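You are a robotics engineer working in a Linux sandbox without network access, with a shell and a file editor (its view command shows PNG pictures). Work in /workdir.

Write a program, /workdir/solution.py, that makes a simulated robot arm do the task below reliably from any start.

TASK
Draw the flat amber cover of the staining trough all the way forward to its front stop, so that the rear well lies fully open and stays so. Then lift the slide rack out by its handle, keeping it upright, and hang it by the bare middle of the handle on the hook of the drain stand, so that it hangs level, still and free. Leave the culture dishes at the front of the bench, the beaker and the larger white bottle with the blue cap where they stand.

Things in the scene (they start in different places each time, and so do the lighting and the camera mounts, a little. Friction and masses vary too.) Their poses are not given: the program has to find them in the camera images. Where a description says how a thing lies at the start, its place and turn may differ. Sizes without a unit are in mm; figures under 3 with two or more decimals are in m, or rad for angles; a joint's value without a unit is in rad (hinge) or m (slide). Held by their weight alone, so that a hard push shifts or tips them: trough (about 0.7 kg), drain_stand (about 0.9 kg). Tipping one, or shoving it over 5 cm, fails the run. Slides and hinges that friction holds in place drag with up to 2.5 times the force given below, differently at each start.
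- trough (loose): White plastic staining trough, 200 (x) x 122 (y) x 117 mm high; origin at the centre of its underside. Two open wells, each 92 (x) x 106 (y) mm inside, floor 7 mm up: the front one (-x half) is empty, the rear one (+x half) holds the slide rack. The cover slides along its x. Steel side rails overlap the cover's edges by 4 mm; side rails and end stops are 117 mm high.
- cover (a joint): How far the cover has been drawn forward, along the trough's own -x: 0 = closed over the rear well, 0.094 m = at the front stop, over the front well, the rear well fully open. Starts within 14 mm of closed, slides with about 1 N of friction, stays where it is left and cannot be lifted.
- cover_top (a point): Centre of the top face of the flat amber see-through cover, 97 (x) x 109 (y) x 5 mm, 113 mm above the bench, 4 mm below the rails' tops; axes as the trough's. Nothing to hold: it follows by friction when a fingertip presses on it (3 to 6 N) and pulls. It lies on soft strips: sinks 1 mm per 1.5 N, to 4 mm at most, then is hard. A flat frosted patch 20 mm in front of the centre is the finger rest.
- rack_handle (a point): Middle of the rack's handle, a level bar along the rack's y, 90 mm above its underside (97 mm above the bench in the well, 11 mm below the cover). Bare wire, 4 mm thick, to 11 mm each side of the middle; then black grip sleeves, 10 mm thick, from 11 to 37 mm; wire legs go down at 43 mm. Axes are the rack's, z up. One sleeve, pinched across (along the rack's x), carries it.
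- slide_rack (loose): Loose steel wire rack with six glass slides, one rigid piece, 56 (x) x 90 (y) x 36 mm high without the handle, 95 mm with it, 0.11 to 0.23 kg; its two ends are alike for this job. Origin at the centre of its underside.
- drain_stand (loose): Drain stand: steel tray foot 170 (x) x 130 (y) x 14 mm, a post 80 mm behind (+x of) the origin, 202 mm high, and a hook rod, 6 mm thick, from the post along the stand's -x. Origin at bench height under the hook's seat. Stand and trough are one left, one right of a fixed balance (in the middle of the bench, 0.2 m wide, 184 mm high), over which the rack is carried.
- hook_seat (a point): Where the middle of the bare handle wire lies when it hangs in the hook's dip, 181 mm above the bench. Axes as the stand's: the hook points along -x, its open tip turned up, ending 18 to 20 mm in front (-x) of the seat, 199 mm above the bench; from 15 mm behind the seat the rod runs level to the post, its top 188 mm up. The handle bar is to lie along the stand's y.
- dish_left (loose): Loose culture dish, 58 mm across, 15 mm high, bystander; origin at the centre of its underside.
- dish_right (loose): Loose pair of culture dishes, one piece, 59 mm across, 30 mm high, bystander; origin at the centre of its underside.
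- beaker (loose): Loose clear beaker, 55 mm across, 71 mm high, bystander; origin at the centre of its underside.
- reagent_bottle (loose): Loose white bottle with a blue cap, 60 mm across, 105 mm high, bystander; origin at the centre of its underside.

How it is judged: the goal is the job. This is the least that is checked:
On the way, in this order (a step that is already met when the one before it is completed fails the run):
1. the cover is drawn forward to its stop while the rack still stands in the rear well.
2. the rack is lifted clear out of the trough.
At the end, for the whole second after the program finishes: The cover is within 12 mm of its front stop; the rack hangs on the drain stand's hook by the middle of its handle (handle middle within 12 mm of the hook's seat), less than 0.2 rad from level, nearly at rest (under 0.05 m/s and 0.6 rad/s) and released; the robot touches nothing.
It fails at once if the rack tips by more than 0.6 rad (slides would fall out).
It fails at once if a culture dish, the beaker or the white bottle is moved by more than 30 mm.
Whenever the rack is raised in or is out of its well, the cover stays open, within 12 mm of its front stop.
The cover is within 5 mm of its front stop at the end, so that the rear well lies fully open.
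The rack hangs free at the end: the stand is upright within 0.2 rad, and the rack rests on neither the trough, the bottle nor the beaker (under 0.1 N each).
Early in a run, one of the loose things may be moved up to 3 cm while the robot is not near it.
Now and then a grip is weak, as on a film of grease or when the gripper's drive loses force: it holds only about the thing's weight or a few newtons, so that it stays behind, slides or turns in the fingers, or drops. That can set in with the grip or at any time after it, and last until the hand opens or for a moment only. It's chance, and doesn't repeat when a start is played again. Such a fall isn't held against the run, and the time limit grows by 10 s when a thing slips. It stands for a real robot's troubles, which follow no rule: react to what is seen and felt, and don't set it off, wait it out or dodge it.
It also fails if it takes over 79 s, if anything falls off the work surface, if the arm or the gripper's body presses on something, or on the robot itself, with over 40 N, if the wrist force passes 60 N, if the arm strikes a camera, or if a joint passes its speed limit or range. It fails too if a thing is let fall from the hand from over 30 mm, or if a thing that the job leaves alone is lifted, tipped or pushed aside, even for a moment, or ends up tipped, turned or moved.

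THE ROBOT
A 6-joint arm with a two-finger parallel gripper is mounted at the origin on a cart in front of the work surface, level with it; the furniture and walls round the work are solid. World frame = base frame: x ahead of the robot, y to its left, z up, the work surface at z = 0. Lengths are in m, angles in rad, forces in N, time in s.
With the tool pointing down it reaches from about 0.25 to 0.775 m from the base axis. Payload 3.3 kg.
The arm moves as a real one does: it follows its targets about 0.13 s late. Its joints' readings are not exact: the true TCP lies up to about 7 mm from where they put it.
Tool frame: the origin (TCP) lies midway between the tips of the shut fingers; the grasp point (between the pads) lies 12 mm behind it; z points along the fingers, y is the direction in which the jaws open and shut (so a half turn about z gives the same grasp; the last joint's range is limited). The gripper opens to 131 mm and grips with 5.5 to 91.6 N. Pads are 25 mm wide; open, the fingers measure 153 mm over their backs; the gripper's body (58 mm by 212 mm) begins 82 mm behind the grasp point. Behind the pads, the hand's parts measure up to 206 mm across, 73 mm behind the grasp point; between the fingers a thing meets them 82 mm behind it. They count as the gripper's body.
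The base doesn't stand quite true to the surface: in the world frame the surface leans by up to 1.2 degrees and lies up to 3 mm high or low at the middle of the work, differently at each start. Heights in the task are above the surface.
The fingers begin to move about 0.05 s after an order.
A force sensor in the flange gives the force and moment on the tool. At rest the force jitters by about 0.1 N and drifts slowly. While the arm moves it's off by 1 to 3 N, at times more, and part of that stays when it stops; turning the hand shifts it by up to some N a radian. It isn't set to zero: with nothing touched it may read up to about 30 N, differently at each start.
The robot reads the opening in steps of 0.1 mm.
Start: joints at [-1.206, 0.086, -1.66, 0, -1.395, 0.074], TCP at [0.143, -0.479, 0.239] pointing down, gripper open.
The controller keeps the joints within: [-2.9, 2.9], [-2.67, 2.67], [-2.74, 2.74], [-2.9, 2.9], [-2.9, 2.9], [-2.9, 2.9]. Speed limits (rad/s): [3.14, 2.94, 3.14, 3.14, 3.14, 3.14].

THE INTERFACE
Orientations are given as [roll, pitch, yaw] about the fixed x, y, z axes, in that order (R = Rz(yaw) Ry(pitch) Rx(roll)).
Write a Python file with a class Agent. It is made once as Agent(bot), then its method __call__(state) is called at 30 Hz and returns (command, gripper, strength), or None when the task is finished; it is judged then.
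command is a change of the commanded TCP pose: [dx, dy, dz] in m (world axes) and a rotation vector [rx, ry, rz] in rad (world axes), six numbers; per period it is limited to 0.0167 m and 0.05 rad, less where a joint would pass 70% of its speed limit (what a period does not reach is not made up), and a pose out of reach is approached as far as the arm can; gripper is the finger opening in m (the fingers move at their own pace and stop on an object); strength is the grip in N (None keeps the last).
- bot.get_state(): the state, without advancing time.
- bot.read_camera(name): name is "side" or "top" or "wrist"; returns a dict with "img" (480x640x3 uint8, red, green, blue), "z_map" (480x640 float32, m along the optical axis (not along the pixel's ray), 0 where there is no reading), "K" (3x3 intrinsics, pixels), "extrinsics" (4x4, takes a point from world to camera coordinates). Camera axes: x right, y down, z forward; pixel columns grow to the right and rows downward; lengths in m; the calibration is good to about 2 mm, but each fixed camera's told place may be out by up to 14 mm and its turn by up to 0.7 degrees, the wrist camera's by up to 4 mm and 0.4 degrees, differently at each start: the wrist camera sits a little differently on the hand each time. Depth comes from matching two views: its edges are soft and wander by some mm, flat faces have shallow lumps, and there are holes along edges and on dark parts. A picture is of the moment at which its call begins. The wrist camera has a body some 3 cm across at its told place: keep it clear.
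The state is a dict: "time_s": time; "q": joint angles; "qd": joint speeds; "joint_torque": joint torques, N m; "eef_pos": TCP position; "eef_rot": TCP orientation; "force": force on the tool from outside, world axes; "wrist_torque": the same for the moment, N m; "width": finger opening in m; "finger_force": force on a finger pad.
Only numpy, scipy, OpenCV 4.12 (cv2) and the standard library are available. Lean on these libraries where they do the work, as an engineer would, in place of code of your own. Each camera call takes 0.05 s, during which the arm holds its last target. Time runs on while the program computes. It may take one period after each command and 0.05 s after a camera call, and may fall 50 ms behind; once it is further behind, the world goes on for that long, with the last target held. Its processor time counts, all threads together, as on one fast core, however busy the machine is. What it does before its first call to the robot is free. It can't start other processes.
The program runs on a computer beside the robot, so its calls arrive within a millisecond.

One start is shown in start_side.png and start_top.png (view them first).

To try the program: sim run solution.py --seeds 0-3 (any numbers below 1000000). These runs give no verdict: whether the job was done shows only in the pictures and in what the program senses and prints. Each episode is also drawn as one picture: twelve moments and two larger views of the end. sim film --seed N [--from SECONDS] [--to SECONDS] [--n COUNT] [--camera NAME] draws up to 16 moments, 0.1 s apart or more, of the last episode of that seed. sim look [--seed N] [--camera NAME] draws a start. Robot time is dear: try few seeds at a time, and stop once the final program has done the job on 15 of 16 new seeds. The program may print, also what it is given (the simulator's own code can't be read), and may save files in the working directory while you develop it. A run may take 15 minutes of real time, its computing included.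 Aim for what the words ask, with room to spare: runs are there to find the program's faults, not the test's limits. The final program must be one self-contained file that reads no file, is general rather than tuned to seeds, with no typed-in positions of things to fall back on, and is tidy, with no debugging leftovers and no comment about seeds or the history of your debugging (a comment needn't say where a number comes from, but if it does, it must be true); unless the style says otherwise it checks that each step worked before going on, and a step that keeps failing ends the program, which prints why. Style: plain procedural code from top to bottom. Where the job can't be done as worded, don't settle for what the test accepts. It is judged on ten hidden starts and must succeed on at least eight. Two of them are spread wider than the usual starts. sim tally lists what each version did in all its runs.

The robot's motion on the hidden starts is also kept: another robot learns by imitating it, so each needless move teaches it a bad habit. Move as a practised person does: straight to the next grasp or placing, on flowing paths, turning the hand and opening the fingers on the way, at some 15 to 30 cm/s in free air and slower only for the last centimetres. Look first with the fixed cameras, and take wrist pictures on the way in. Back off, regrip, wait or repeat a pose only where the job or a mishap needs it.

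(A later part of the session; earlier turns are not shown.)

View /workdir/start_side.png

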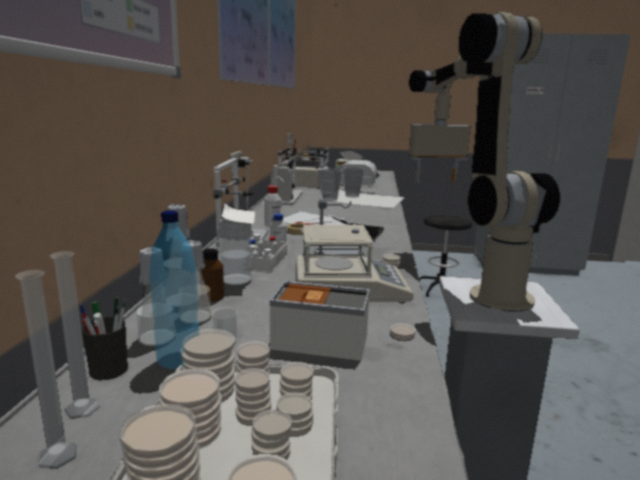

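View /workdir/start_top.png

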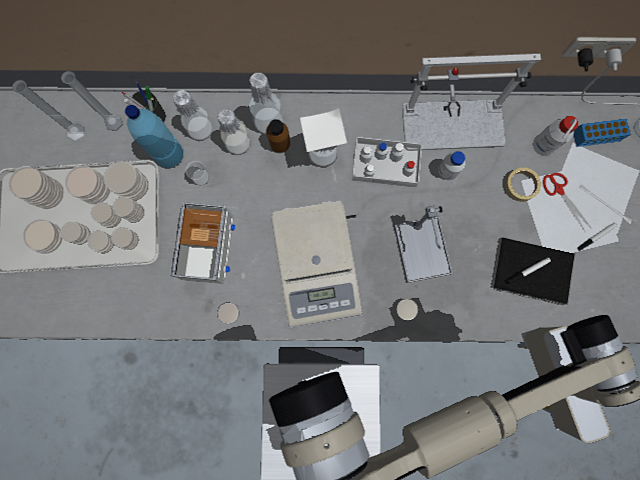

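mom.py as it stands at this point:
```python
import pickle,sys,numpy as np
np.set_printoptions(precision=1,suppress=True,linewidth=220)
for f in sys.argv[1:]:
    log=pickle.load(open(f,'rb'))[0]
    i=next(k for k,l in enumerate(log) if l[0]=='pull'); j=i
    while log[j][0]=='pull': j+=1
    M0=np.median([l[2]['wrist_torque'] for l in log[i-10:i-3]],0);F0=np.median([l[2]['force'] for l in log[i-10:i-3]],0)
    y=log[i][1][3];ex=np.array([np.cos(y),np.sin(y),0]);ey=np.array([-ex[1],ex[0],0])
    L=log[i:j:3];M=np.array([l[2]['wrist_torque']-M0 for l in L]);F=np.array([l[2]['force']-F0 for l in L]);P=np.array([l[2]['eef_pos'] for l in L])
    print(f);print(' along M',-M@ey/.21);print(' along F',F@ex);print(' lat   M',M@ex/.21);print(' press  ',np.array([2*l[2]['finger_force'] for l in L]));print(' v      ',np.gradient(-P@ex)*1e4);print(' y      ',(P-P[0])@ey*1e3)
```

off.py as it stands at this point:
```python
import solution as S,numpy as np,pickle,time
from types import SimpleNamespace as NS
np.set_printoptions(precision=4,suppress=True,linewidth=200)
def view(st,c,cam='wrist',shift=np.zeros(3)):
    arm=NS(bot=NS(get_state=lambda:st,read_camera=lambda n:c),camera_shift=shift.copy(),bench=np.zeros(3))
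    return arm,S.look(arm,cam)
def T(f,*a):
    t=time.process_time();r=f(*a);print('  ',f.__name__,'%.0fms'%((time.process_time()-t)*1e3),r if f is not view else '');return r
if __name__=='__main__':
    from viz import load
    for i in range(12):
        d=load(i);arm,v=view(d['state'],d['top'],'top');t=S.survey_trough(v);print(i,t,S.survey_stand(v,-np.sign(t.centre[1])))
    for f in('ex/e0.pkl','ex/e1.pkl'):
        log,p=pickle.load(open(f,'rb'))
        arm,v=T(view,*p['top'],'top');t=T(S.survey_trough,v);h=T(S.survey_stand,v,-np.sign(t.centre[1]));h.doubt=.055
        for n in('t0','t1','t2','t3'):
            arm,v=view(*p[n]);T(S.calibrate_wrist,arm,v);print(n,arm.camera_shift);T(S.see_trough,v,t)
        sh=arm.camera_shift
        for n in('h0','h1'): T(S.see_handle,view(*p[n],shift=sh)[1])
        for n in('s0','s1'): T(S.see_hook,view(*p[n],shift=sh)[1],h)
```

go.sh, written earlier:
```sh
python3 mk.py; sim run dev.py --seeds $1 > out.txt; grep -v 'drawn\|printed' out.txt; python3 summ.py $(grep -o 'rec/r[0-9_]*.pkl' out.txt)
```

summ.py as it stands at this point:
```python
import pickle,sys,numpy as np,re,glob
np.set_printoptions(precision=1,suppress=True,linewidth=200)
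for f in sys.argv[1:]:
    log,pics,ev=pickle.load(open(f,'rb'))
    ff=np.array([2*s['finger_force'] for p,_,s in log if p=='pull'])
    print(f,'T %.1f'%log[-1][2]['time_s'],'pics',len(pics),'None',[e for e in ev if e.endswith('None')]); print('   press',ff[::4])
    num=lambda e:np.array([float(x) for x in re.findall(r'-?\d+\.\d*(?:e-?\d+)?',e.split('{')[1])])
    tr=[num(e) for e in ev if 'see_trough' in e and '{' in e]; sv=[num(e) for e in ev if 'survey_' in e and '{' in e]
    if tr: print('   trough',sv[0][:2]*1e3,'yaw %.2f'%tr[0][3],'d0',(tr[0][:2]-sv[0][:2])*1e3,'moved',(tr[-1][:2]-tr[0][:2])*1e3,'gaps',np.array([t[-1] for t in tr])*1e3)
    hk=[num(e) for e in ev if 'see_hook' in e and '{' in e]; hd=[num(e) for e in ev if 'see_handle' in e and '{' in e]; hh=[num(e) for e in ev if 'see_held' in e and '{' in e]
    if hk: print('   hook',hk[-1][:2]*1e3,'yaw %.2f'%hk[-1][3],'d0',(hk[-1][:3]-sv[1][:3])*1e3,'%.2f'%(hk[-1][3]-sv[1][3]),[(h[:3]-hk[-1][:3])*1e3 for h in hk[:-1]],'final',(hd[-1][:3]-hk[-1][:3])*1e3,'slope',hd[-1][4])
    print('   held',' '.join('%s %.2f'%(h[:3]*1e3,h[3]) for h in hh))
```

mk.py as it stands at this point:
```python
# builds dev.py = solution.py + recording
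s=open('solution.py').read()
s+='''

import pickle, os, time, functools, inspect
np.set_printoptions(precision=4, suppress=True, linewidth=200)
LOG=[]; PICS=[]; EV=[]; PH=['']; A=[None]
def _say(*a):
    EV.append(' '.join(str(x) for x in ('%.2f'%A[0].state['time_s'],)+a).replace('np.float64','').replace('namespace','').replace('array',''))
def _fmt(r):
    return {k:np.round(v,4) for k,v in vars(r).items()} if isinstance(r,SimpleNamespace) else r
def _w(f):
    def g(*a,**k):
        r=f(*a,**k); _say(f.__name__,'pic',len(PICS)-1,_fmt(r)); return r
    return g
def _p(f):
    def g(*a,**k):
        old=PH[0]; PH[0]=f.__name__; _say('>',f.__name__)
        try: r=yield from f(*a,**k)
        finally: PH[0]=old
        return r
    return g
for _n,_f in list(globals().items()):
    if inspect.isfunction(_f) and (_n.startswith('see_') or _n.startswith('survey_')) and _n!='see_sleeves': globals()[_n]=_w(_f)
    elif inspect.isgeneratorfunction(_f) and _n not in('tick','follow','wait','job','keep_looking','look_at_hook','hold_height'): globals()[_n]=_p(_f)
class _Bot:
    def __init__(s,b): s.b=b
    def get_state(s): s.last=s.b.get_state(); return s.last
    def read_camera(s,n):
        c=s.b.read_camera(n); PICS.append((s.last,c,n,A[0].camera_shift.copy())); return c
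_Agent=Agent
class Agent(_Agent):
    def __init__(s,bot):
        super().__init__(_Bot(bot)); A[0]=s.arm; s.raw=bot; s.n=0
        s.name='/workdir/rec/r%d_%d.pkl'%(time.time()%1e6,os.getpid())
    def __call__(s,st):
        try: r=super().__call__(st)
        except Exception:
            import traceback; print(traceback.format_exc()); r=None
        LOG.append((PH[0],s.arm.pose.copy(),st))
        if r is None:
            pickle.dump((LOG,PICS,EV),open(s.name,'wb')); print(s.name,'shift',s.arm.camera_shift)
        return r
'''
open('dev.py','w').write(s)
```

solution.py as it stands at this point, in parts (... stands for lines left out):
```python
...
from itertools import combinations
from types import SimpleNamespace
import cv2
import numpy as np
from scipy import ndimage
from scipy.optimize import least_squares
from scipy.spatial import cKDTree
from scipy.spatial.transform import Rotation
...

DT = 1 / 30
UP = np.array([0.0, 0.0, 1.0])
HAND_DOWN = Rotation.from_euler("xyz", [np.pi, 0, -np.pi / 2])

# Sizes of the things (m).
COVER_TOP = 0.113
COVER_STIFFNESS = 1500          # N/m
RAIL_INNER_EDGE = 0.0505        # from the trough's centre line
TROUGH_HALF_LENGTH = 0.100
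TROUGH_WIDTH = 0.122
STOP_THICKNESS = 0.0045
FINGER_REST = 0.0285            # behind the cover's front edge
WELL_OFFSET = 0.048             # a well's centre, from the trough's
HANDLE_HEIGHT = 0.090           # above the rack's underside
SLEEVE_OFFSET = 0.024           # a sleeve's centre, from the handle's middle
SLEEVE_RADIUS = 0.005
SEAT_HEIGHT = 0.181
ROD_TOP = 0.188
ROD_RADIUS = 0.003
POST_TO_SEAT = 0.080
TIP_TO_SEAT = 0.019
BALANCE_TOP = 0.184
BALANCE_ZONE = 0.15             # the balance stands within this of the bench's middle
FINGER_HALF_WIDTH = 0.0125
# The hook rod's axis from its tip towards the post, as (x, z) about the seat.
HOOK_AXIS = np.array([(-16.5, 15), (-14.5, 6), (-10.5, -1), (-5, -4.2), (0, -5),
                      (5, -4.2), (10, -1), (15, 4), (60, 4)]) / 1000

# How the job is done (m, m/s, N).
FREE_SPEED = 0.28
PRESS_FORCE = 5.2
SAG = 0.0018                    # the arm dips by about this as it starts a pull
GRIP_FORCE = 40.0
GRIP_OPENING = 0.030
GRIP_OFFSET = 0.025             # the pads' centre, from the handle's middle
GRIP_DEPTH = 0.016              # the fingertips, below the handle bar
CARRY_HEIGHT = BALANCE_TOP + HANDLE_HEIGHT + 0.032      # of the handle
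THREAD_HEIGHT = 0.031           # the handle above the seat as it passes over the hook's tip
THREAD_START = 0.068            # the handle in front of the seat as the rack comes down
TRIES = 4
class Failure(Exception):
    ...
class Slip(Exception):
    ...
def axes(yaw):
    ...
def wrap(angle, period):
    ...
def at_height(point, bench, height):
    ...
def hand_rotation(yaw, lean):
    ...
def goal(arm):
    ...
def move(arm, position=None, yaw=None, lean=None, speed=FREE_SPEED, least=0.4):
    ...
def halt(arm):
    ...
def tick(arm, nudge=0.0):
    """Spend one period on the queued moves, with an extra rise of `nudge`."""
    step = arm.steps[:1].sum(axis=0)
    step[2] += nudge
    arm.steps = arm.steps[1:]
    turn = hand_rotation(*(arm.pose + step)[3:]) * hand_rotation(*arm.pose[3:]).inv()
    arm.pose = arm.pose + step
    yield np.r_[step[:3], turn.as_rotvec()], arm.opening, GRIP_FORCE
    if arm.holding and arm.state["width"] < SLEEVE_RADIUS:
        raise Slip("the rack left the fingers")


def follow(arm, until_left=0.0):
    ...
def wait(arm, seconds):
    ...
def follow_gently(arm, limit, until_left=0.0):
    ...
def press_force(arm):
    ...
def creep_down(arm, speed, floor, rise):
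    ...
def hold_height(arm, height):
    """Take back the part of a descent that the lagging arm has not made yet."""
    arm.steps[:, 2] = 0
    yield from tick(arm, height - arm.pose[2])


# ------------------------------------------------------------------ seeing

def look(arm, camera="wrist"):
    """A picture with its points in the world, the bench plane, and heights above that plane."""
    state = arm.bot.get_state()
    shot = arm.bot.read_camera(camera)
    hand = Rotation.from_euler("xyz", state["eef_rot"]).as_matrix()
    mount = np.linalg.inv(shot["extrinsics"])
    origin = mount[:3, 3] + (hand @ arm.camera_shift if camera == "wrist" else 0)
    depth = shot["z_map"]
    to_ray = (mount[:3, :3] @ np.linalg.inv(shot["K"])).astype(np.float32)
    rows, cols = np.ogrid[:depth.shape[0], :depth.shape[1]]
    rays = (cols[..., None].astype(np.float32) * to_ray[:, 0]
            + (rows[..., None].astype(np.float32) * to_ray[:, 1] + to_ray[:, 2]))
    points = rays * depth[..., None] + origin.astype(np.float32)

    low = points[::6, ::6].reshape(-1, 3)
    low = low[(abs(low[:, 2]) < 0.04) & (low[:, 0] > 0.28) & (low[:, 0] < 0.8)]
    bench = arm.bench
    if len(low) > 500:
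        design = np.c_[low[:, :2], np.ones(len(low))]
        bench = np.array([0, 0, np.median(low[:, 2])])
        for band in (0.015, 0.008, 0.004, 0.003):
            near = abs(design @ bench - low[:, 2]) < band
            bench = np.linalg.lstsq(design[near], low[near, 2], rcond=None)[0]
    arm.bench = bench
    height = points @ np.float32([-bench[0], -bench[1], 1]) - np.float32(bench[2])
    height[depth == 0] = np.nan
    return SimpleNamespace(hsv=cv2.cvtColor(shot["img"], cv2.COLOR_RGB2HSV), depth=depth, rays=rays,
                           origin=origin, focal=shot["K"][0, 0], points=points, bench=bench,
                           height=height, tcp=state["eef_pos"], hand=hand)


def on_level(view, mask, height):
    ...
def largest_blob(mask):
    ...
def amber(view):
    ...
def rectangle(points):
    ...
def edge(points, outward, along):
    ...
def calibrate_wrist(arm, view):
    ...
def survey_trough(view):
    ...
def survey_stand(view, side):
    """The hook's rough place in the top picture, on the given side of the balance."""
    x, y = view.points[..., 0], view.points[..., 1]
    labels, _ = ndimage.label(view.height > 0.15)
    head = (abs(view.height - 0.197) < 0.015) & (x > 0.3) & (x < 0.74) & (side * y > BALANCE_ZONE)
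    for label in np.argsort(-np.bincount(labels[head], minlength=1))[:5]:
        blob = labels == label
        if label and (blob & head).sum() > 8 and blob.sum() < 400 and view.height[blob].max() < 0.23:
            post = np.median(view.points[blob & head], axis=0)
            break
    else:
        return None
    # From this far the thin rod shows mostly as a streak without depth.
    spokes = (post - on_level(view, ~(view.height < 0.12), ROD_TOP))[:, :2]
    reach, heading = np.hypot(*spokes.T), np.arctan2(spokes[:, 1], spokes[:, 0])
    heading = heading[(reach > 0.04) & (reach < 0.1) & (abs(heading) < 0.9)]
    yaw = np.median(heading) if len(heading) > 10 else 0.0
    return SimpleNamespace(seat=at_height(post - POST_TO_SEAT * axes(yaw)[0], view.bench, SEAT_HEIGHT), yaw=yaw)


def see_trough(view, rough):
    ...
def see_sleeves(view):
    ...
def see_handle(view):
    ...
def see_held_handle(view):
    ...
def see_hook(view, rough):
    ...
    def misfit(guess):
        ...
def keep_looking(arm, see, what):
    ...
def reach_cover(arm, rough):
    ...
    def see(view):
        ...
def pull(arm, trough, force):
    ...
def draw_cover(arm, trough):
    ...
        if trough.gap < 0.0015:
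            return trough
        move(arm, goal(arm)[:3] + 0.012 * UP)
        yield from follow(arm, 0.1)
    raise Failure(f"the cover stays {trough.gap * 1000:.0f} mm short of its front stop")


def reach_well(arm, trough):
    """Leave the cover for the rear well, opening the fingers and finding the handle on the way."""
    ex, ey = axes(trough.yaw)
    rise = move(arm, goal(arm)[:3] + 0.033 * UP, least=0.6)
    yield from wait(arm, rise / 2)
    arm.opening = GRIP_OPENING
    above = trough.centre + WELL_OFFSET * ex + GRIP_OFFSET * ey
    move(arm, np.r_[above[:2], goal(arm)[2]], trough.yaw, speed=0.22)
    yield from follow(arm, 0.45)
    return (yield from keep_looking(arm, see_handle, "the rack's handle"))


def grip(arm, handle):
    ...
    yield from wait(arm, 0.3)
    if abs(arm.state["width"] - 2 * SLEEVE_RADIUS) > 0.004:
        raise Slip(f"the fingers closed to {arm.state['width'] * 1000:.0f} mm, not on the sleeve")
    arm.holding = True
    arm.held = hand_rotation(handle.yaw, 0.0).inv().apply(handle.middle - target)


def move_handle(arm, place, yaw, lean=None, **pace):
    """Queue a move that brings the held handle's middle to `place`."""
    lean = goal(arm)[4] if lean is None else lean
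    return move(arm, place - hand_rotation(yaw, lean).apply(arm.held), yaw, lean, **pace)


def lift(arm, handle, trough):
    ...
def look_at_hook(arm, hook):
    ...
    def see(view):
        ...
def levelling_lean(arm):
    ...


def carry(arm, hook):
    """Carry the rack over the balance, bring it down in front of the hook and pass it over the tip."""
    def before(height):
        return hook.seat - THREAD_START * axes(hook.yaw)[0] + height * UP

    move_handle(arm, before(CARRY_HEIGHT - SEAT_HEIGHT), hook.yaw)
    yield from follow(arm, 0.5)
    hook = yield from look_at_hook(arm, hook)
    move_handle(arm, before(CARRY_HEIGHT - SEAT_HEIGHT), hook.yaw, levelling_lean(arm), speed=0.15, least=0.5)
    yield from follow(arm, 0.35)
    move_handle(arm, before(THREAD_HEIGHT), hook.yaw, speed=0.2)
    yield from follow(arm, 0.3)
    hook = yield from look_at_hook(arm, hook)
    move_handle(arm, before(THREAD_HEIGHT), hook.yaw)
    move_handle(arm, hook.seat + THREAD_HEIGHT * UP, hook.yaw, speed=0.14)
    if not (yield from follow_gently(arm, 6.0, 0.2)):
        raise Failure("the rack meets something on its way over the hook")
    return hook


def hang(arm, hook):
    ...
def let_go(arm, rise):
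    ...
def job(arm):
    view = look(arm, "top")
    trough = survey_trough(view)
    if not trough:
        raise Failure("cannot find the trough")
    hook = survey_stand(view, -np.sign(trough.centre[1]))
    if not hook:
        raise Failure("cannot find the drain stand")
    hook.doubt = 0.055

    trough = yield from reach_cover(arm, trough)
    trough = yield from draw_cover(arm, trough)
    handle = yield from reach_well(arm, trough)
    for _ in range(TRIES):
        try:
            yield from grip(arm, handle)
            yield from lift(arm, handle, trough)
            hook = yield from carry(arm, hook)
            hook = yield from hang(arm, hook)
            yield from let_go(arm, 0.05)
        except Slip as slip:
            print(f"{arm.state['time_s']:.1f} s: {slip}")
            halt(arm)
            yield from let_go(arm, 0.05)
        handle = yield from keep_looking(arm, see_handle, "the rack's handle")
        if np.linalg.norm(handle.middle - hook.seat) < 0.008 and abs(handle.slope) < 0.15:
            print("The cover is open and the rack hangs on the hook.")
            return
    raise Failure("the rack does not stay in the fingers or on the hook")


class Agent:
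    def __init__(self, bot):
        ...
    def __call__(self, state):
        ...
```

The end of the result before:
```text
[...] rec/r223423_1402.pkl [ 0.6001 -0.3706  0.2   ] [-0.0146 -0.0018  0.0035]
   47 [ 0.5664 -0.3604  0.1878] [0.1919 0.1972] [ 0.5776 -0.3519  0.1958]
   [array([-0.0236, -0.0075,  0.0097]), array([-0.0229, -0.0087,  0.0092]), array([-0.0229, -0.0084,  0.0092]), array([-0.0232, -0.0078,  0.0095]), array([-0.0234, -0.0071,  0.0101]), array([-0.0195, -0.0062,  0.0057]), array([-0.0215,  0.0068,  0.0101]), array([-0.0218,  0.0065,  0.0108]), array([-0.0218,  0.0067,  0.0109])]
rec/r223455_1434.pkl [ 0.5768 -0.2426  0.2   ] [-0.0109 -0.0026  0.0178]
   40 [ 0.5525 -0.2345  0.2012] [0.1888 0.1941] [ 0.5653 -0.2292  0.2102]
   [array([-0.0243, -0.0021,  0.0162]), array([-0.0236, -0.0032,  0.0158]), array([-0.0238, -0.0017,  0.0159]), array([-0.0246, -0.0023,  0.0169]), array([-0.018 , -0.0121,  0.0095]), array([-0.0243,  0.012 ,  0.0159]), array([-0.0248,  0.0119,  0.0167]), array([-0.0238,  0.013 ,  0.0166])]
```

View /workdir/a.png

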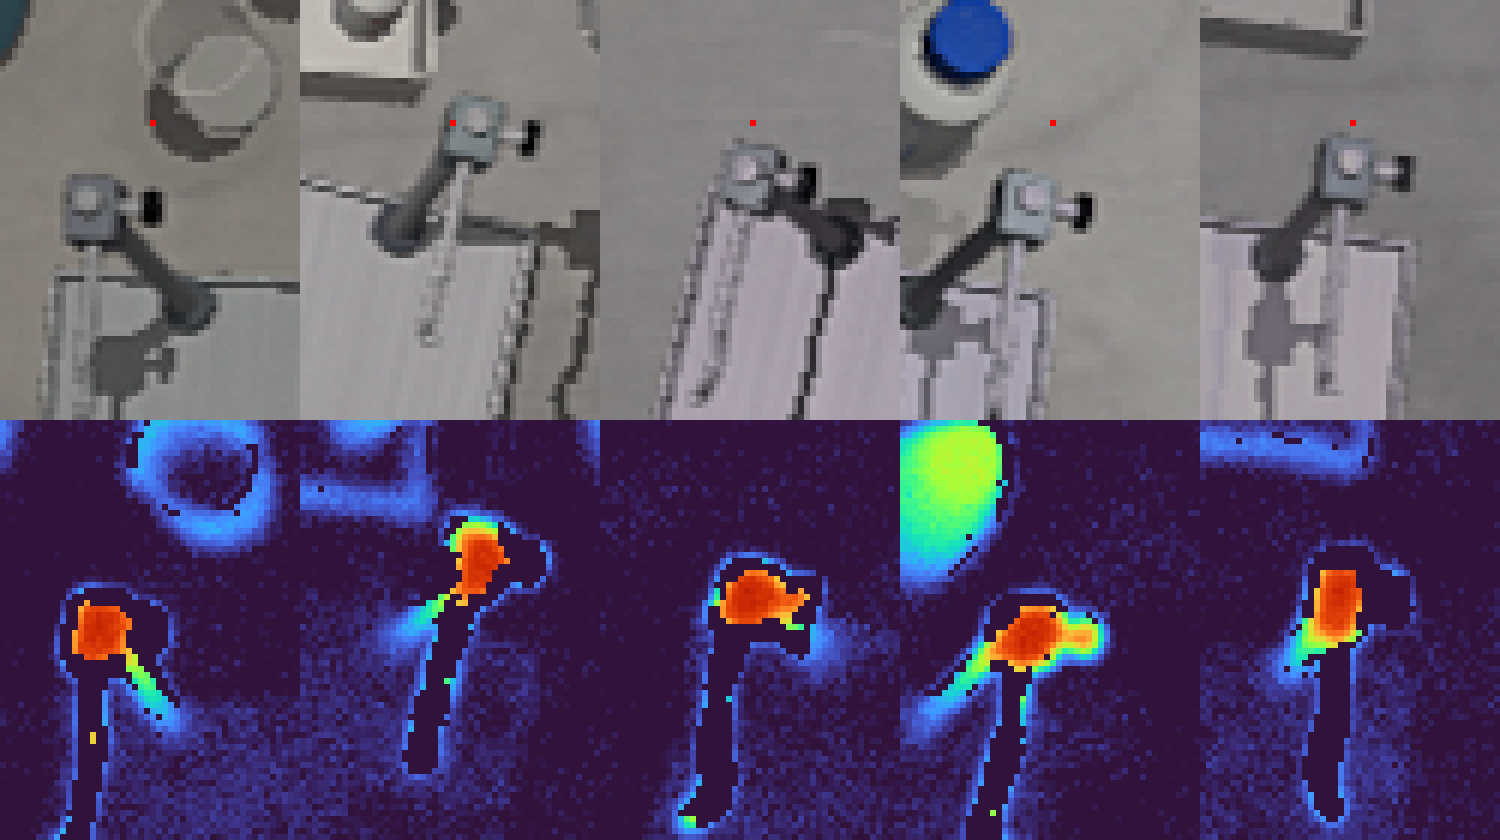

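```bash
cd /workdir; cat > ed.py <<'E'
s=open('solution.py').read()
def rep(a,b):
    global s
    assert s.count(a)==1,a
    s=s.replace(a,b)
def block(a,b,new):
    global s
    i=s.index(a); j=s.index(b,i); s=s[:i]+new+s[j:]
def save(): open('solution.py','w').write(s)
E
python3 - <<'E'
from ed import *
block("PRESS_FORCE =","GRIP_FORCE","PRESS_FORCE = 9.0               # also holds the trough down, which a stiff cover would drag along\n")
rep("COVER_STIFFNESS = 1500          # N/m\n","COVER_STIFFNESS = 1500          # N/m\nCOVER_SINK = 0.004\n")
block("    low = points[::6","    height = points @",'''    bench = fit_bench(points[::7, ::7].reshape(-1, 3), 0.001 + 0.002 * origin[2])
    if bench is None:
        bench = arm.bench
    elif camera == "wrist":
        arm.bench = bench
''')
rep("def look(arm",'''def fit_bench(points, band):
    """The bench's plane z = a x + b y + c as [a, b, c]; None if too little of it is in view."""
    points = points[(abs(points[:, 2]) < 0.04) & (points[:, 0] > 0.28) & (points[:, 0] < 0.8)]
    if len(points) < 400:
        return None
    design, z = np.c_[points[:, :2], np.ones(len(points))], points[:, 2]
    picks = np.random.default_rng(0).integers(len(z), size=(120, 3))
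    planes = (np.linalg.pinv(design[picks]) @ z[picks, None])[..., 0]
    support = (abs(planes @ design.T - z) < band).sum(axis=1)
    plane = planes[np.argmax(support * (np.hypot(planes[:, 0], planes[:, 1]) < 0.05))]
    for _ in range(2):
        near = abs(design @ plane - z) < band
        plane = np.linalg.lstsq(design[near], z[near], rcond=None)[0]
    return plane


def look(arm''')
block("def pull(","def reach_well",'''def press_along(arm, force, seconds):
    """Follow the queued moves for a time, keeping the press at `force` or a little more."""
    for _ in range(round(seconds / DT)):
        press = press_force(arm)
        error = np.clip(press - np.clip(press, force, force + 4), -4, 3)
        yield from tick(arm, 0.0008 * error * DT)


def pull(arm, trough, force):
    """Pull the pressed cover to its stop; a look on the way shows how well it follows."""
    def aim(seen, fingertips):
        stroke = -(seen.gap + 0.0025) * axes(seen.yaw)[0]
        stroke[2] = arm.bench[:2] @ stroke[:2]
        return fingertips + stroke

    end = aim(trough, goal(arm)[:3])
    seconds = move(arm, end, speed=0.075, least=0.7)
    if trough.gap > 0.04:
        yield from press_along(arm, force, 0.7)
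        view = look(arm)
        seen = see_trough(view, trough)
        if seen:
            if np.linalg.norm(seen.centre - trough.centre) > 0.006:
                force += 6
            forward = -axes(seen.yaw)[0]
            # The fingertips must not slide on to the front stop.
            extra = min((aim(seen, view.tcp) - end) @ forward, FINGER_REST / 2)
            move(arm, goal(arm)[:3] + extra * forward, least=0.8)
        seconds = len(arm.steps) * DT
    yield from press_along(arm, force, seconds + 0.15)


def draw_cover(arm, trough):
    """Press on the finger rest and pull, until the cover is seen at its front stop."""
    for attempt in range(TRIES):
        move(arm, trough.rest + 0.007 * UP, trough.yaw, speed=0.16, least=0.8)
        yield from follow(arm, 0.1)
        if not (yield from creep_down(arm, 0.018, trough.rest[2] - 0.010, rise=3.0)):
            raise Failure("the fingertips find no cover to press on")
        deeper = max(COVER_SINK - press_force(arm) / COVER_STIFFNESS, 0)
        yield from hold_height(arm, arm.state["eef_pos"][2] - deeper + 0.0003)
        yield from pull(arm, trough, PRESS_FORCE + 2 * attempt)
        trough = yield from keep_looking(arm, lambda view: see_trough(view, trough), "the drawn cover")
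        if trough.gap < 0.002:
            return trough
        move(arm, goal(arm)[:3] + 0.012 * UP)
        yield from follow(arm, 0.1)
    raise Failure(f"the cover stays {trough.gap * 1000:.0f} mm short of its front stop")


''')
rep("SEAT_HEIGHT), yaw=yaw)","SEAT_HEIGHT), yaw=yaw,\n                           doubt=0.055)")
rep('''    hook = survey_stand(view, -np.sign(trough.centre[1]))
''','''    side = -np.sign(trough.centre[1])
    hook = survey_stand(view, side)
''')
rep("    hook.doubt = 0.055\n","    arm.bench = view.bench\n")
rep('''    handle = yield from reach_well(arm, trough)
''','''    hook = survey_stand(look(arm, "top"), side) or hook
    handle = yield from reach_well(arm, trough)
''')
rep('''    move_handle(arm, before(CARRY_HEIGHT - SEAT_HEIGHT), hook.yaw)
    yield from follow(arm, 0.5)''','''    move_handle(arm, before(max(CARRY_HEIGHT - SEAT_HEIGHT, handle_goal(arm)[2] - hook.seat[2])), hook.yaw)
    yield from follow(arm, 0.5)''')
rep("def move_handle(",'''def handle_goal(arm):
    """Where the queued moves take the held handle's middle."""
    return goal(arm)[:3] + hand_rotation(*goal(arm)[3:]).apply(arm.held)


def move_handle(''')
save()
E
sed -i "s/if p=='pull'/if p in('pull','press_along')/" summ.py; sed -i "s/'hold_height')/'hold_height','press_along','follow_gently')/" mk.py; sed -i 's/sv\[1\]/sv[-1]/g' summ.py
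rm rec/*; bash go.sh 2-5; python3 mom.py rec/*
```

```text
seed 2: ran (18.15 s)
  peaks (forces smoothed over 0.04 s; joint_speed as a share of its limit): {'wrist_N': 17.0, 'joint_speed': 0.32}
    The cover is open and the rack hangs on the hook.
    /workdir/rec/r223628_1622.pkl shift [ 0.0027 -0.0002  0.    ]
seed 3: ran (16.82 s, 0.06 s of it while the program computed)
  peaks (forces smoothed over 0.04 s; joint_speed as a share of its limit): {'wrist_N': 16.98, 'joint_speed': 0.26}
    The cover is open and the rack hangs on the hook.
    /workdir/rec/r223628_1627.pkl shift [-0.0002  0.0004  0.    ]
seed 4: ran (18.15 s)
  peaks (forces smoothed over 0.04 s; joint_speed as a share of its limit): {'wrist_N': 16.24, 'joint_speed': 0.31}
    The cover is open and the rack hangs on the hook.
    /workdir/rec/r223628_1623.pkl shift [-0.0003  0.0007  0.    ]
seed 5: ran (17.1 s)
  peaks (forces smoothed over 0.04 s; joint_speed as a share of its limit): {'wrist_N': 17.39, 'joint_speed': 0.26}
    The cover is open and the rack hangs on the hook.
    /workdir/rec/r223628_1628.pkl shift [-0.0029 -0.0006  0.    ]
4 run
rec/r223628_1622.pkl T 16.8 pics 11 None []
   press [ 1.6  3.9  5.3 17.4 14.6 12.3 11.3 12.3 11.  10.4  9.8  8.9  8.5  8.4  9.1]
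   trough [506.4 335.1] yaw -0.25 d0 [-13.5  -9. ] moved [-0.5 -0.1] gaps [90.2 71.8  1.8]
   hook [ 524.2 -231.2] yaw -0.25 d0 [ -6.7  -7.6 -14.1] 0.06 [array([-1.5,  0.7,  0. ]), array([-0.2,  0.4, -0.2])] final [-0.5 -0.7  0.2] slope 0.0416
   held [ 24.5   0.2 -15.7] 0.00 [ 24.6   0.1 -15.6] 0.00 [ 24.5   0.2 -15.5] -0.01 [ 24.4   0.2 -15.7] -0.01
rec/r223628_1627.pkl T 15.4 pics 12 None ['11.12 see_hook pic 7 None']
   press [ 1.9  4.1  5.4 17.4 14.8 12.9 11.4 12.9 11.7 11.2 10.7  9.8  9.4  9.6]
   trough [ 414.9 -290.7] yaw 0.05 d0 [-4.7 12.6] moved [-1.3  0.3] gaps [81.8 63.1  0.6]
   hook [429.2 298.8] yaw -0.21 d0 [ 3.7  4.6 -7.8] 0.03 [array([ 0.3, -3.8, -0.3]), array([ 0.8, -0.8, -0.5])] final [ 0.  -0.3 -1. ] slope -0.0025
   held [ 25.9   0.1 -15.2] 0.02 [ 26.6   0.2 -14.5] 0.00 [ 26.2   0.2 -15.8] 0.05 [ 26.5   0.2 -14.1] -0.02 [ 26.2   0.2 -14.4] 0.00
rec/r223628_1623.pkl T 16.8 pics 11 None []
   press [ 1.3  3.6  5.  16.8 13.5 12.6 11.3 12.7 11.6 11.1 10.7 10.1  9.3  9.   9.3]
   trough [522.4 275.3] yaw -0.25 d0 [ 3.  -7.4] moved [-0.4  0.7] gaps [88.7 70.5  1.2]
   hook [ 521.4 -357.4] yaw -0.16 d0 [14.2 -8.8  0.8] 0.08 [array([ 0.3,  0.9, -1.1]), array([ 0.2,  0.2, -0.7])] final [-0.3  0.1  0. ] slope 0.0262
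   held [ 25.    0.2 -15.5] -0.03 [ 25.2   0.2 -15.9] -0.02 [ 25.1   0.2 -15.6] -0.02 [ 25.    0.1 -15.4] -0.03
rec/r223628_1628.pkl T 15.8 pics 12 None ['11.58 see_hook pic 7 None']
   press [ 1.6  3.8  5.5 15.6 15.  13.  11.2 12.5 11.2 10.5 10.1  9.5  8.7  8.3  8.8]
   trough [ 496.4 -380.3] yaw -0.14 d0 [-3.2  1.7] moved [-1.9  2.3] gaps [91.9 73.6  1.5]
   hook [512.  274.3] yaw -0.26 d0 [-2.9 -6.2  3.6] 0.07 [array([-0.6, -4.3,  1.6]), array([-0.1, -0.6, -0.4])] final [-0.4 -0.2 -0.1] slope 0.0139
   held [ 25.4   0.2 -14.8] 0.03 [ 25.7   0.2 -15.4] 0.05 [ 25.5   0.3 -15.7] 0.05 [ 25.6   0.3 -15. ] 0.03 [ 25.4   0.3 -14.9] 0.02
rec/r223628_1622.pkl
 along M [-0.6 -1.2 -1.   2.1  3.   3.   2.9  2.8  2.8  3.   2.8  2.8  2.9  2.9  2.9  2.7  2.6  2.5  2.4  2.6]
 along F [-0.4 -0.8 -1.1  1.9  2.7  3.7  3.7  3.2  3.1  3.2  3.5  3.2  3.   3.5  3.   3.9  4.   2.7  2.9  2.8]
 lat   M [0.  0.1 0.6 3.5 3.6 4.9 5.5 5.7 4.4 3.7 4.  4.  3.9 3.9 3.9 4.1 3.5 3.4 3.3 3. ]
 press   [ 1.6  3.6  4.4  6.  17.4 15.1 13.2 12.  11.3 12.6 11.5 10.8 10.4  9.9  9.4  8.6  8.5  8.3  8.7  9.3]
 v       [-0.   0.   0.3  3.9 24.4 53.2 69.4 83.6 76.4 65.9 74.  75.5 75.5 75.1 72.  62.8 46.4 26.9 10.9  4.5]
 y       [ 0.   0.   0.  -0.1 -0.1 -0.1 -0.2 -0.2 -0.6 -0.5 -0.6 -0.6 -0.6 -0.6 -0.6 -0.6 -0.8 -0.8 -0.8 -0.8]
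rec/r223628_1623.pkl
 along M [-0.1 -0.4 -0.1  2.1  2.5  2.4  2.4  2.3  2.3  2.4  2.3  2.3  2.4  2.3  2.3  2.2  2.1  2.   1.9  2. ]
 along F [ 0.3 -0.1 -0.3  1.7  3.2  3.5  1.6  2.3  2.8  3.3  2.5  2.4  2.9  2.5  3.1  2.   2.7  2.2  2.   2.3]
 lat   M [-0.  -0.1  0.2  3.3  4.4  5.9  4.9  4.8  4.   3.3  3.5  3.5  3.5  3.3  3.3  3.4  3.5  3.5  3.4  3.3]
 press   [ 1.3  3.2  4.1  5.7 16.8 13.6 13.2 12.4 11.3 13.  12.  11.4 11.1 10.8 10.5  9.9  9.3  9.   9.1  9.5]
 v       [ 0.1  0.1  0.9  5.6 25.1 52.7 68.6 81.8 74.7 64.9 73.  74.8 74.8 74.3 71.2 61.7 45.4 26.5 10.8  4.5]
 y       [ 0.  -0.  -0.  -0.2 -0.5 -0.5 -0.8 -0.9 -1.1 -1.1 -1.1 -1.1 -1.1 -1.1 -1.1 -1.1 -1.2 -1.2 -1.2 -1.2]
rec/r223628_1627.pkl
 along M [-0.1 -0.1  0.5  2.   2.4  2.5  2.4  2.4  2.3  2.5  2.4  2.4  2.4  2.3  2.2  2.1  2.   2.   2. ]
 along F [ 0.2 -0.3  0.3  1.5  2.3  2.9  2.7  2.7  2.8  2.7  2.   1.7  2.3  2.3  2.3  1.7  1.   2.   2.2]
 lat   M [ 0.5  1.   0.9 -2.7 -3.1 -3.9 -3.8 -3.5 -2.6 -1.7 -1.9 -1.9 -1.6 -1.5 -1.7 -1.7 -1.7 -1.6 -1.3]
 press   [ 1.9  3.7  4.6  6.  17.4 14.8 13.8 12.6 11.4 13.1 12.2 11.6 11.2 10.9 10.3  9.7  9.4  9.5  9.9]
 v       [-0.2 -0.   1.6  7.7 26.5 53.2 69.6 82.6 75.5 65.7 73.8 75.7 75.6 72.6 62.8 46.  26.8 11.   4.7]
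 y       [ 0.  -0.   0.   0.1  0.3  0.4  0.6  0.8  1.   0.9  1.   1.   1.   1.   1.   1.1  1.1  1.1  1.1]
rec/r223628_1628.pkl
 along M [-0.1 -0.5  0.1  2.6  3.   3.1  3.1  3.   3.1  3.1  3.   3.1  3.1  3.2  3.   3.   2.7  2.6  2.7  2.7]
 along F [-0.2 -1.2 -0.6  1.9  2.2  3.4  3.3  2.2  3.4  3.2  2.6  3.5  2.4  3.2  2.9  1.5  1.2  1.6  2.1  2.4]
 lat   M [ 0.3  0.9  0.8 -1.4 -4.9 -3.8 -3.3 -3.  -2.3 -1.8 -2.5 -2.6 -2.7 -2.1 -2.1 -1.9 -1.7 -1.7 -1.5 -1.3]
 press   [ 1.6  3.5  4.4  9.  15.6 15.6 13.7 12.7 11.2 12.9 11.7 11.  10.5 10.1  9.9  9.3  8.7  8.3  8.5  9. ]
 v       [ 0.1  0.2  1.6  7.  26.2 52.9 69.1 83.4 75.1 64.9 74.3 76.2 76.2 76.2 74.2 66.9 52.3 33.1 15.2  7.5]
 y       [0.  0.  0.  0.1 0.2 1.1 1.4 1.6 1.8 1.7 1.7 1.7 1.6 1.6 1.7 1.7 1.8 1.8 1.8 1.8]
```

```bash
cd /workdir; python3 - <<'E'
from ed import *
rep("seen.gap + 0.0025","seen.gap + 0.005")
rep("- deeper + 0.0003)","- deeper + 0.0008)")
save()
m=open('mk.py').read()
m=m.replace("""        if r is None:
""","""        if r is None:
            if os.path.exists('/workdir/SWING'):
                o=[]; n=len(PICS)
                for k in range(10): s.arm.bot.read_camera('wrist') if s.arm.bot.get_state() else 0
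                pickle.dump(PICS[n:],open(s.name+'.sw','wb')); del PICS[n:]
""")
open('mk.py','w').write(m)
E
touch SWING; rm rec/*; bash go.sh 7-14
cat > sw.py <<'E'
from off import *
import glob
np.set_printoptions(precision=3)
for f in sorted(glob.glob('rec/*.sw')):
    o=[]
    for p in pickle.load(open(f,'rb')):
        v=view(*p)[1];h=S.see_handle(v)
        if not h: continue
        ex,ey=S.axes(h.yaw);d=v.points-h.middle; m=(abs(d@ex)<.04)&(abs(d@ey)<.055)&(d[...,2]<-.045)&(d[...,2]>-.07)
        q=d[m]; o.append([h.slope,h.yaw,np.mean(np.percentile(q@ex,[2,98]))/.054,np.percentile(q@ey,2)/.054])
    o=np.array(o); print(f,len(o),o.mean(0),'ptp',np.ptp(o,axis=0))
E
python3 sw.py
```

```text
seed 7: ran (17.17 s)
  peaks (forces smoothed over 0.04 s; joint_speed as a share of its limit): {'wrist_N': 15.89, 'joint_speed': 0.3}
    The cover is open and the rack hangs on the hook.
    /workdir/rec/r223697_1720.pkl shift [0.0005 0.0017 0.    ]
seed 8: ran (18.97 s)
  peaks (forces smoothed over 0.04 s; joint_speed as a share of its limit): {'wrist_N': 16.04, 'joint_speed': 0.28}
    The cover is open and the rack hangs on the hook.
    /workdir/rec/r223698_1722.pkl shift [0.0014 0.002  0.    ]
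seed 9: ran (17.47 s)
  peaks (forces smoothed over 0.04 s; joint_speed as a share of its limit): {'wrist_N': 17.56, 'joint_speed': 0.21}
    The cover is open and the rack hangs on the hook.
    /workdir/rec/r223698_1721.pkl shift [-0.0002 -0.0011  0.    ]
seed 10: ran (18.97 s)
  peaks (forces smoothed over 0.04 s; joint_speed as a share of its limit): {'wrist_N': 15.07, 'joint_speed': 0.33}
    The cover is open and the rack hangs on the hook.
    /workdir/rec/r223698_1719.pkl shift [0.0022 0.003  0.    ]
seed 11: ran (18.52 s)
  peaks (forces smoothed over 0.04 s; joint_speed as a share of its limit): {'wrist_N': 16.0, 'joint_speed': 0.36}
    The cover is open and the rack hangs on the hook.
    /workdir/rec/r223741_1753.pkl shift [ 0.0036 -0.0007  0.    ]
seed 12: ran (17.77 s)
  peaks (forces smoothed over 0.04 s; joint_speed as a share of its limit): {'wrist_N': 17.82, 'joint_speed': 0.31}
    The cover is open and the rack hangs on the hook.
    /workdir/rec/r223747_1756.pkl shift [-0.001   0.0009  0.    ]
seed 13: ran (17.27 s)
  peaks (forces smoothed over 0.04 s; joint_speed as a share of its limit): {'wrist_N': 17.48, 'joint_speed': 0.29}
    The cover is open and the rack hangs on the hook.
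    /workdir/rec/r223772_1769.pkl shift [ 0.0001 -0.0015  0.    ]
seed 14: ran (17.38 s)
  peaks (forces smoothed over 0.04 s; joint_speed as a share of its limit): {'wrist_N': 18.78, 'joint_speed': 0.2}
    The cover is open and the rack hangs on the hook.
    /workdir/rec/r223781_1777.pkl shift [ 0.0015 -0.0005  0.    ]
8 run
rec/r223697_1720.pkl T 15.3 pics 12 None ['11.18 see_hook pic 7 None']
   press [ 1.5  3.5  4.8 17.  13.  11.4  9.  10.   8.4  7.5  7.3  7.1  7.2  6.9  8.5]
   trough [ 407.9 -263. ] yaw -0.16 d0 [-13.2   1. ] moved [-3.4  0.6] gaps [85.  64.2 -0.7]
   hook [401.1 335.1] yaw 0.20 d0 [ 0.6 -8.8  2. ] 0.12 [array([-0.2,  0.7, -0.6]), array([ 0.3,  0. , -0.8])] final [-0.4 -0.3 -0.6] slope 0.0073
   held [ 26.3   0.1 -15.6] 0.06 [ 26.2   0.1 -14.5] 0.02 [ 26.3   0.1 -15.3] 0.04 [ 26.2   0.1 -15.1] 0.03 [ 26.3   0.1 -15.2] 0.03
rec/r223698_1722.pkl T 17.1 pics 12 None ['14.92 see_hook pic 9 None']
   press [ 1.6  3.4  4.9 16.2 13.7 11.8  9.4 10.9  9.3  8.5  8.   7.5  6.9  6.1  7.9]
   trough [490.8 290. ] yaw 0.16 d0 [-6.3  0.4] moved [-1.9 -0.1] gaps [86.9 65.  -0.7]
   hook [ 531.4 -364.8] yaw -0.07 d0 [ -4.8   2.5 -10.7] 0.07 [array([-1.2, -0.1, -2.5]), array([ 0.5, -0.4, -1.1])] final [-0.4 -0.5 -0.6] slope -0.0252
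   held [ 25.    0.2 -16.7] 0.01 [ 25.    0.2 -16.8] 0.01 [ 25.    0.2 -16.8] 0.01 [ 25.    0.2 -16.4] -0.00 [ 24.9   0.3 -16.7] 0.02
rec/r223698_1721.pkl T 15.6 pics 12 None ['11.52 see_hook pic 7 None']
   press [ 1.5  3.5  4.9 18.6 15.1 12.6 10.5 12.  10.7 10.   9.5  8.7  7.8  6.9  6.4]
   trough [ 510.1 -232.5] yaw 0.17 d0 [-18.3  -4.5] moved [-3.1  0.2] gaps [90.6 68.3 -0.7]
   hook [519.9 318.8] yaw 0.27 d0 [-18.3 -12.   -1.5] 0.03 [array([-0.5,  0.8,  1.1]), array([ 0.2, -0.3, -0.3])] final [-0.1 -0.6 -0.1] slope -0.0029
   held [ 25.7   0.3 -15.1] 0.01 [ 25.9   0.4 -15. ] 0.00 [ 25.8   0.3 -15.4] 0.02 [ 25.8   0.4 -15.2] 0.01 [ 25.9   0.4 -15.1] 0.01
rec/r223698_1719.pkl T 17.1 pics 12 None ['12.92 see_hook pic 7 None']
   press [ 2.1  3.6  4.7 16.6 12.8 11.6 10.4 11.9 10.8 10.3  9.9  9.1  8.6  8.5]
   trough [455.5 271. ] yaw -0.21 d0 [-2.7 -8.8] moved [-1.9  0.6] gaps [82.5 63.4 -0.9]
   hook [ 431.3 -368.5] yaw 0.22 d0 [ 2.6 -6.8 -1.2] 0.05 [array([-0.8,  3.5,  1.3]), array([ 0.7,  0.1, -0.4])] final [ 0.4  0.7 -0.5] slope 0.0374
   held [ 24.7  -0.1 -16.2] 0.02 [ 24.6  -0.1 -15.8] 0.00 [ 24.6  -0.1 -15.7] -0.01 [ 24.5  -0.1 -15.4] -0.00 [ 24.8  -0.1 -15.2] -0.04
rec/r223741_1753.pkl T 16.7 pics 11 None []
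   press [ 1.8  3.4  4.4 18.7 13.9 11.8 10.  10.9  9.5  8.7  8.1  7.9  7.8  8.   9.3]
   trough [421.  358.3] yaw -0.29 d0 [13.3 -4.6] moved [-1.1 -0.6] gaps [90.4 71.7 -0.5]
   hook [ 422.9 -187.6] yaw -0.22 d0 [14.8 -1.9 -4.2] 0.04 [array([-0.2,  0.4, -1.1]), array([-0.2,  0.6, -1. ])] final [-0.4  0.4  0.1] slope 0.0197
   held [ 25.2   0.3 -16.4] -0.04 [ 25.2   0.4 -17.2] -0.00 [ 25.    0.3 -16.5] -0.03 [ 25.1   0.3 -17. ] 0.00
rec/r223747_1756.pkl T 15.9 pics 12 None ['11.72 see_hook pic 7 None']
   press [ 1.9  3.6  5.  18.  15.1 12.6 10.4 11.9 10.6 10.   9.4  8.6  7.8  6.1  7.5]
   trough [ 413.8 -293. ] yaw -0.20 d0 [ -5.5 -10.1] moved [-3.1  0.8] gaps [89.4 68.  -0.6]
   hook [389.9 375. ] yaw -0.25 d0 [ -2.4 -16.4   3.6] 0.04 [array([-0.7, -3.6,  0.4]), array([-0.2, -1.2, -0.4])] final [ 0.  -0.9 -1. ] slope -0.0079
   held [ 25.7   0.1 -15.8] 0.01 [ 25.6   0.2 -15.9] 0.02 [ 25.4   0.1 -16.2] 0.04 [ 25.4   0.1 -14.8] -0.02 [ 25.5   0.1 -15.9] 0.01
rec/r223772_1769.pkl T 15.4 pics 12 None ['11.28 see_hook pic 7 None']
   press [ 1.7  3.5  5.  18.  14.6 12.1  9.7 11.   9.4  8.5  7.8  7.4  7.1  6.   6.3]
   trough [ 431.8 -313.6] yaw -0.15 d0 [-17.7  -7.1] moved [-2.5  1.1] gaps [90.7 68.7 -0.7]
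   hook [456.1 248.1] yaw -0.28 d0 [ -8.5 -12.2 -12.3] -0.01 [array([ 0. , -5.5,  1.7]), array([ 0.3, -1.5, -0.3])] final [-0.5 -0.5 -0.1] slope -0.0005
   held [ 25.4   0.3 -16.3] 0.03 [ 25.4   0.3 -16.5] 0.03 [ 25.4   0.3 -16.5] 0.03 [ 25.4   0.3 -16.3] 0.03 [ 25.4   0.3 -16.2] 0.02
rec/r223781_1777.pkl T 15.5 pics 11 None []
   press [ 1.8  3.5  4.9 19.7 16.2 13.3 11.  12.6 11.5 11.1 10.7 10.2  9.3  8.5  6.7  8.6]
   trough [ 483.4 -223. ] yaw 0.21 d0 [ -6.5 -14.8] moved [-3.3 -0.5] gaps [91.8 69.9 -0.8]
   hook [509. 345.] yaw 0.11 d0 [  3.4 -18.   -4.9] -0.05 [array([-1. , -3.4, -1.4]), array([-0.3, -0.5, -0.3])] final [-0.4 -0.6 -0.6] slope -0.0265
   held [ 25.5  -0.  -15.1] 0.01 [ 25.3  -0.2 -15.2] 0.00 [ 25.3  -0.1 -15.1] -0.00 [ 25.4  -0.1 -15. ] -0.01
rec/r223697_1720.pkl.sw 10 [ 0.018  0.195  0.007 -0.806] ptp [0.031 0.002 0.009 0.032]
rec/r223698_1719.pkl.sw 10 [ 0.027  0.229 -0.022 -0.803] ptp [0.086 0.041 0.013 0.089]
rec/r223698_1721.pkl.sw 10 [ 0.002  0.28  -0.037 -0.821] ptp [0.03  0.026 0.007 0.028]
rec/r223698_1722.pkl.sw 10 [ 0.021 -0.066 -0.028 -0.807] ptp [0.088 0.016 0.004 0.087]
rec/r223741_1753.pkl.sw 10 [ 0.006 -0.215 -0.008 -0.824] ptp [0.052 0.01  0.008 0.06 ]
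rec/r223747_1756.pkl.sw 10 [-0.011 -0.248  0.019 -0.839] ptp [0.027 0.029 0.006 0.021]
rec/r223772_1769.pkl.sw 10 [ 0.001 -0.283 -0.029 -0.823] ptp [0.04  0.017 0.006 0.048]
rec/r223781_1777.pkl.sw 10 [-0.018  0.107  0.007 -0.845] ptp [0.018 0.007 0.008 0.031]
```

```bash
cd /workdir; cat > sw.py <<'E'
from off import *
import glob,re
from scipy.optimize import least_squares
np.set_printoptions(precision=3)
num=lambda e:np.array([float(x) for x in re.findall(r'-?\d+\.\d*(?:e-?\d+)?',e.split('{')[1])])
for f in sorted(glob.glob('rec/*.sw')):
    o=[]
    log,pics,ev=pickle.load(open(f[:-3],'rb'))
    for p in pickle.load(open(f,'rb')):
        v=view(*p)[1];h=S.see_handle(v)
        if not h: continue
        ex,ey=S.axes(h.yaw);d=v.points-h.middle; m=(abs(d@ex)<.04)&(abs(d@ey)<.055)&(d[...,2]<-.045)&(d[...,2]>-.07)
        q=d[m]; o.append([p[0]['time_s'],h.slope,np.percentile(q@ey,2)/.054,v.bench[:2]@ey[:2]])
    o=np.array(o);t=o[:,0]-[l for l in log if l[0]=='let_go'][0][2]['time_s']
    A=np.c_[np.cos(11*t),np.sin(11*t),np.ones(len(t))]; c=np.linalg.lstsq(A,o[:,1],rcond=None)[0]
    k=[i for i,e in enumerate(ev) if 'see_handle' in e and '{' in e][0]; vv=view(*pics[int(ev[k].split()[3])])[1]; h0=num(ev[k])
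    hk=num([e for e in ev if 'see_hook' in e and '{' in e][-1])
    L=[l[2] for l in log if l[0] in('hang','creep_down','let_go') and l[2]['time_s']>log[-1][2]['time_s']-2.2]
    i=[j for j,l in enumerate(log) if l[0]=='let_go'][0]
    print(f[-11:],'amp %.3f mean %.3f bench %.3f | well slope %.3f wellbench %.3f'%(np.hypot(*c[:2]),c[2],o[:,3].mean(),h0[4],vv.bench[:2]@S.axes(h0[3])[1][:2]),o[:,1]-c[2],'\n      Fz',np.array([l[2]['force'][2]-log[i-8][2]['force'][2] for l in log[i-5:i+6]]).round(1),'z',np.array([l[2]['eef_pos'][2]-hk[2] for l in log[i-5:i+4]]).round(4)*1e3)
E
python3 sw.py
```

```text
1720.pkl.sw amp 0.012 mean 0.017 bench 0.012 | well slope 0.033 wellbench 0.028 [-0.019  0.008  0.011  0.012  0.011  0.006  0.004 -0.007 -0.006 -0.006] 
      Fz [-0.1 -0.2 -0.3  1.6  3.8  5.   5.3  2.4  1.4  0.9  1.3] z [-14.3 -14.7 -15.2 -15.6 -15.9 -16.1 -16.1 -16.1 -16.2]
1719.pkl.sw amp 0.040 mean 0.029 bench 0.022 | well slope 0.004 wellbench -0.004 [ 0.031  0.045  0.032  0.013 -0.007 -0.03  -0.032 -0.041 -0.031 -0.005] 
      Fz [-0.  -0.3  0.2  2.6  4.5  5.8  5.7  2.2  1.1  0.4  0.9] z [-15.2 -15.6 -16.  -16.4 -16.7 -16.8 -16.9 -16.9 -16.9]
1721.pkl.sw amp 0.013 mean 0.003 bench -0.010 | well slope 0.010 wellbench -0.002 [ 0.003  0.017  0.013  0.006  0.002 -0.004 -0.013 -0.012 -0.013 -0.002] 
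      Fz [ 0.2 -0.2  0.2  0.5  3.3  5.1  5.1  3.3  1.9  1.5  2. ] z [-13.7 -14.1 -14.6 -15.  -15.4 -15.6 -15.7 -15.7 -15.7]
1722.pkl.sw amp 0.040 mean 0.016 bench 0.006 | well slope -0.011 wellbench -0.005 [-0.016 -0.017  0.017  0.031  0.035  0.044  0.023 -0.006 -0.01  -0.044] 
      Fz [-0.  -0.3 -0.1  0.9  3.3  5.   5.1  2.9  1.9  1.7  2.2] z [-13.1 -13.3 -13.7 -14.  -14.3 -14.6 -14.6 -14.6 -14.6]
1753.pkl.sw amp 0.024 mean 0.008 bench -0.001 | well slope -0.024 wellbench -0.015 [ 0.029  0.015  0.017  0.007 -0.018 -0.018 -0.021 -0.023 -0.009 -0.001] 
      Fz [0.1 0.2 0.2 2.6 5.3 6.6 6.8 3.1 2.2 1.3 1.3] z [-15.6 -16.1 -16.5 -17.  -17.3 -17.5 -17.5 -17.5 -17.6]
1756.pkl.sw amp 0.010 mean -0.012 bench -0.017 | well slope 0.008 wellbench 0.001 [-0.001  0.01   0.005  0.015  0.001  0.006 -0.005 -0.008 -0.005 -0.011] 
      Fz [0.4 0.5 0.4 2.8 4.8 6.3 6.5 3.5 2.1 1.6 2.3] z [-15.4 -15.8 -16.3 -16.6 -16.9 -17.1 -17.1 -17.1 -17.2]
1769.pkl.sw amp 0.017 mean 0.001 bench -0.011 | well slope 0.018 wellbench 0.006 [ 0.002  0.018  0.022  0.017 -0.001 -0.008 -0.016 -0.009 -0.019 -0.006] 
      Fz [0.1 0.4 0.  2.2 4.4 6.  5.8 2.7 1.3 0.7 1.3] z [-14.8 -15.3 -15.7 -16.1 -16.4 -16.6 -16.7 -16.7 -16.7]
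1777.pkl.sw amp 0.008 mean -0.019 bench -0.016 | well slope 0.004 wellbench -0.001 [-0.001  0.002  0.008  0.007  0.009  0.001  0.001 -0.003 -0.006 -0.009] 
      Fz [ 0.2 -0.1  0.   2.5  4.4  6.   6.2  3.6  2.2  2.   2.7] z [-14.9 -15.4 -15.8 -16.2 -16.4 -16.6 -16.6 -16.6 -16.7]
```

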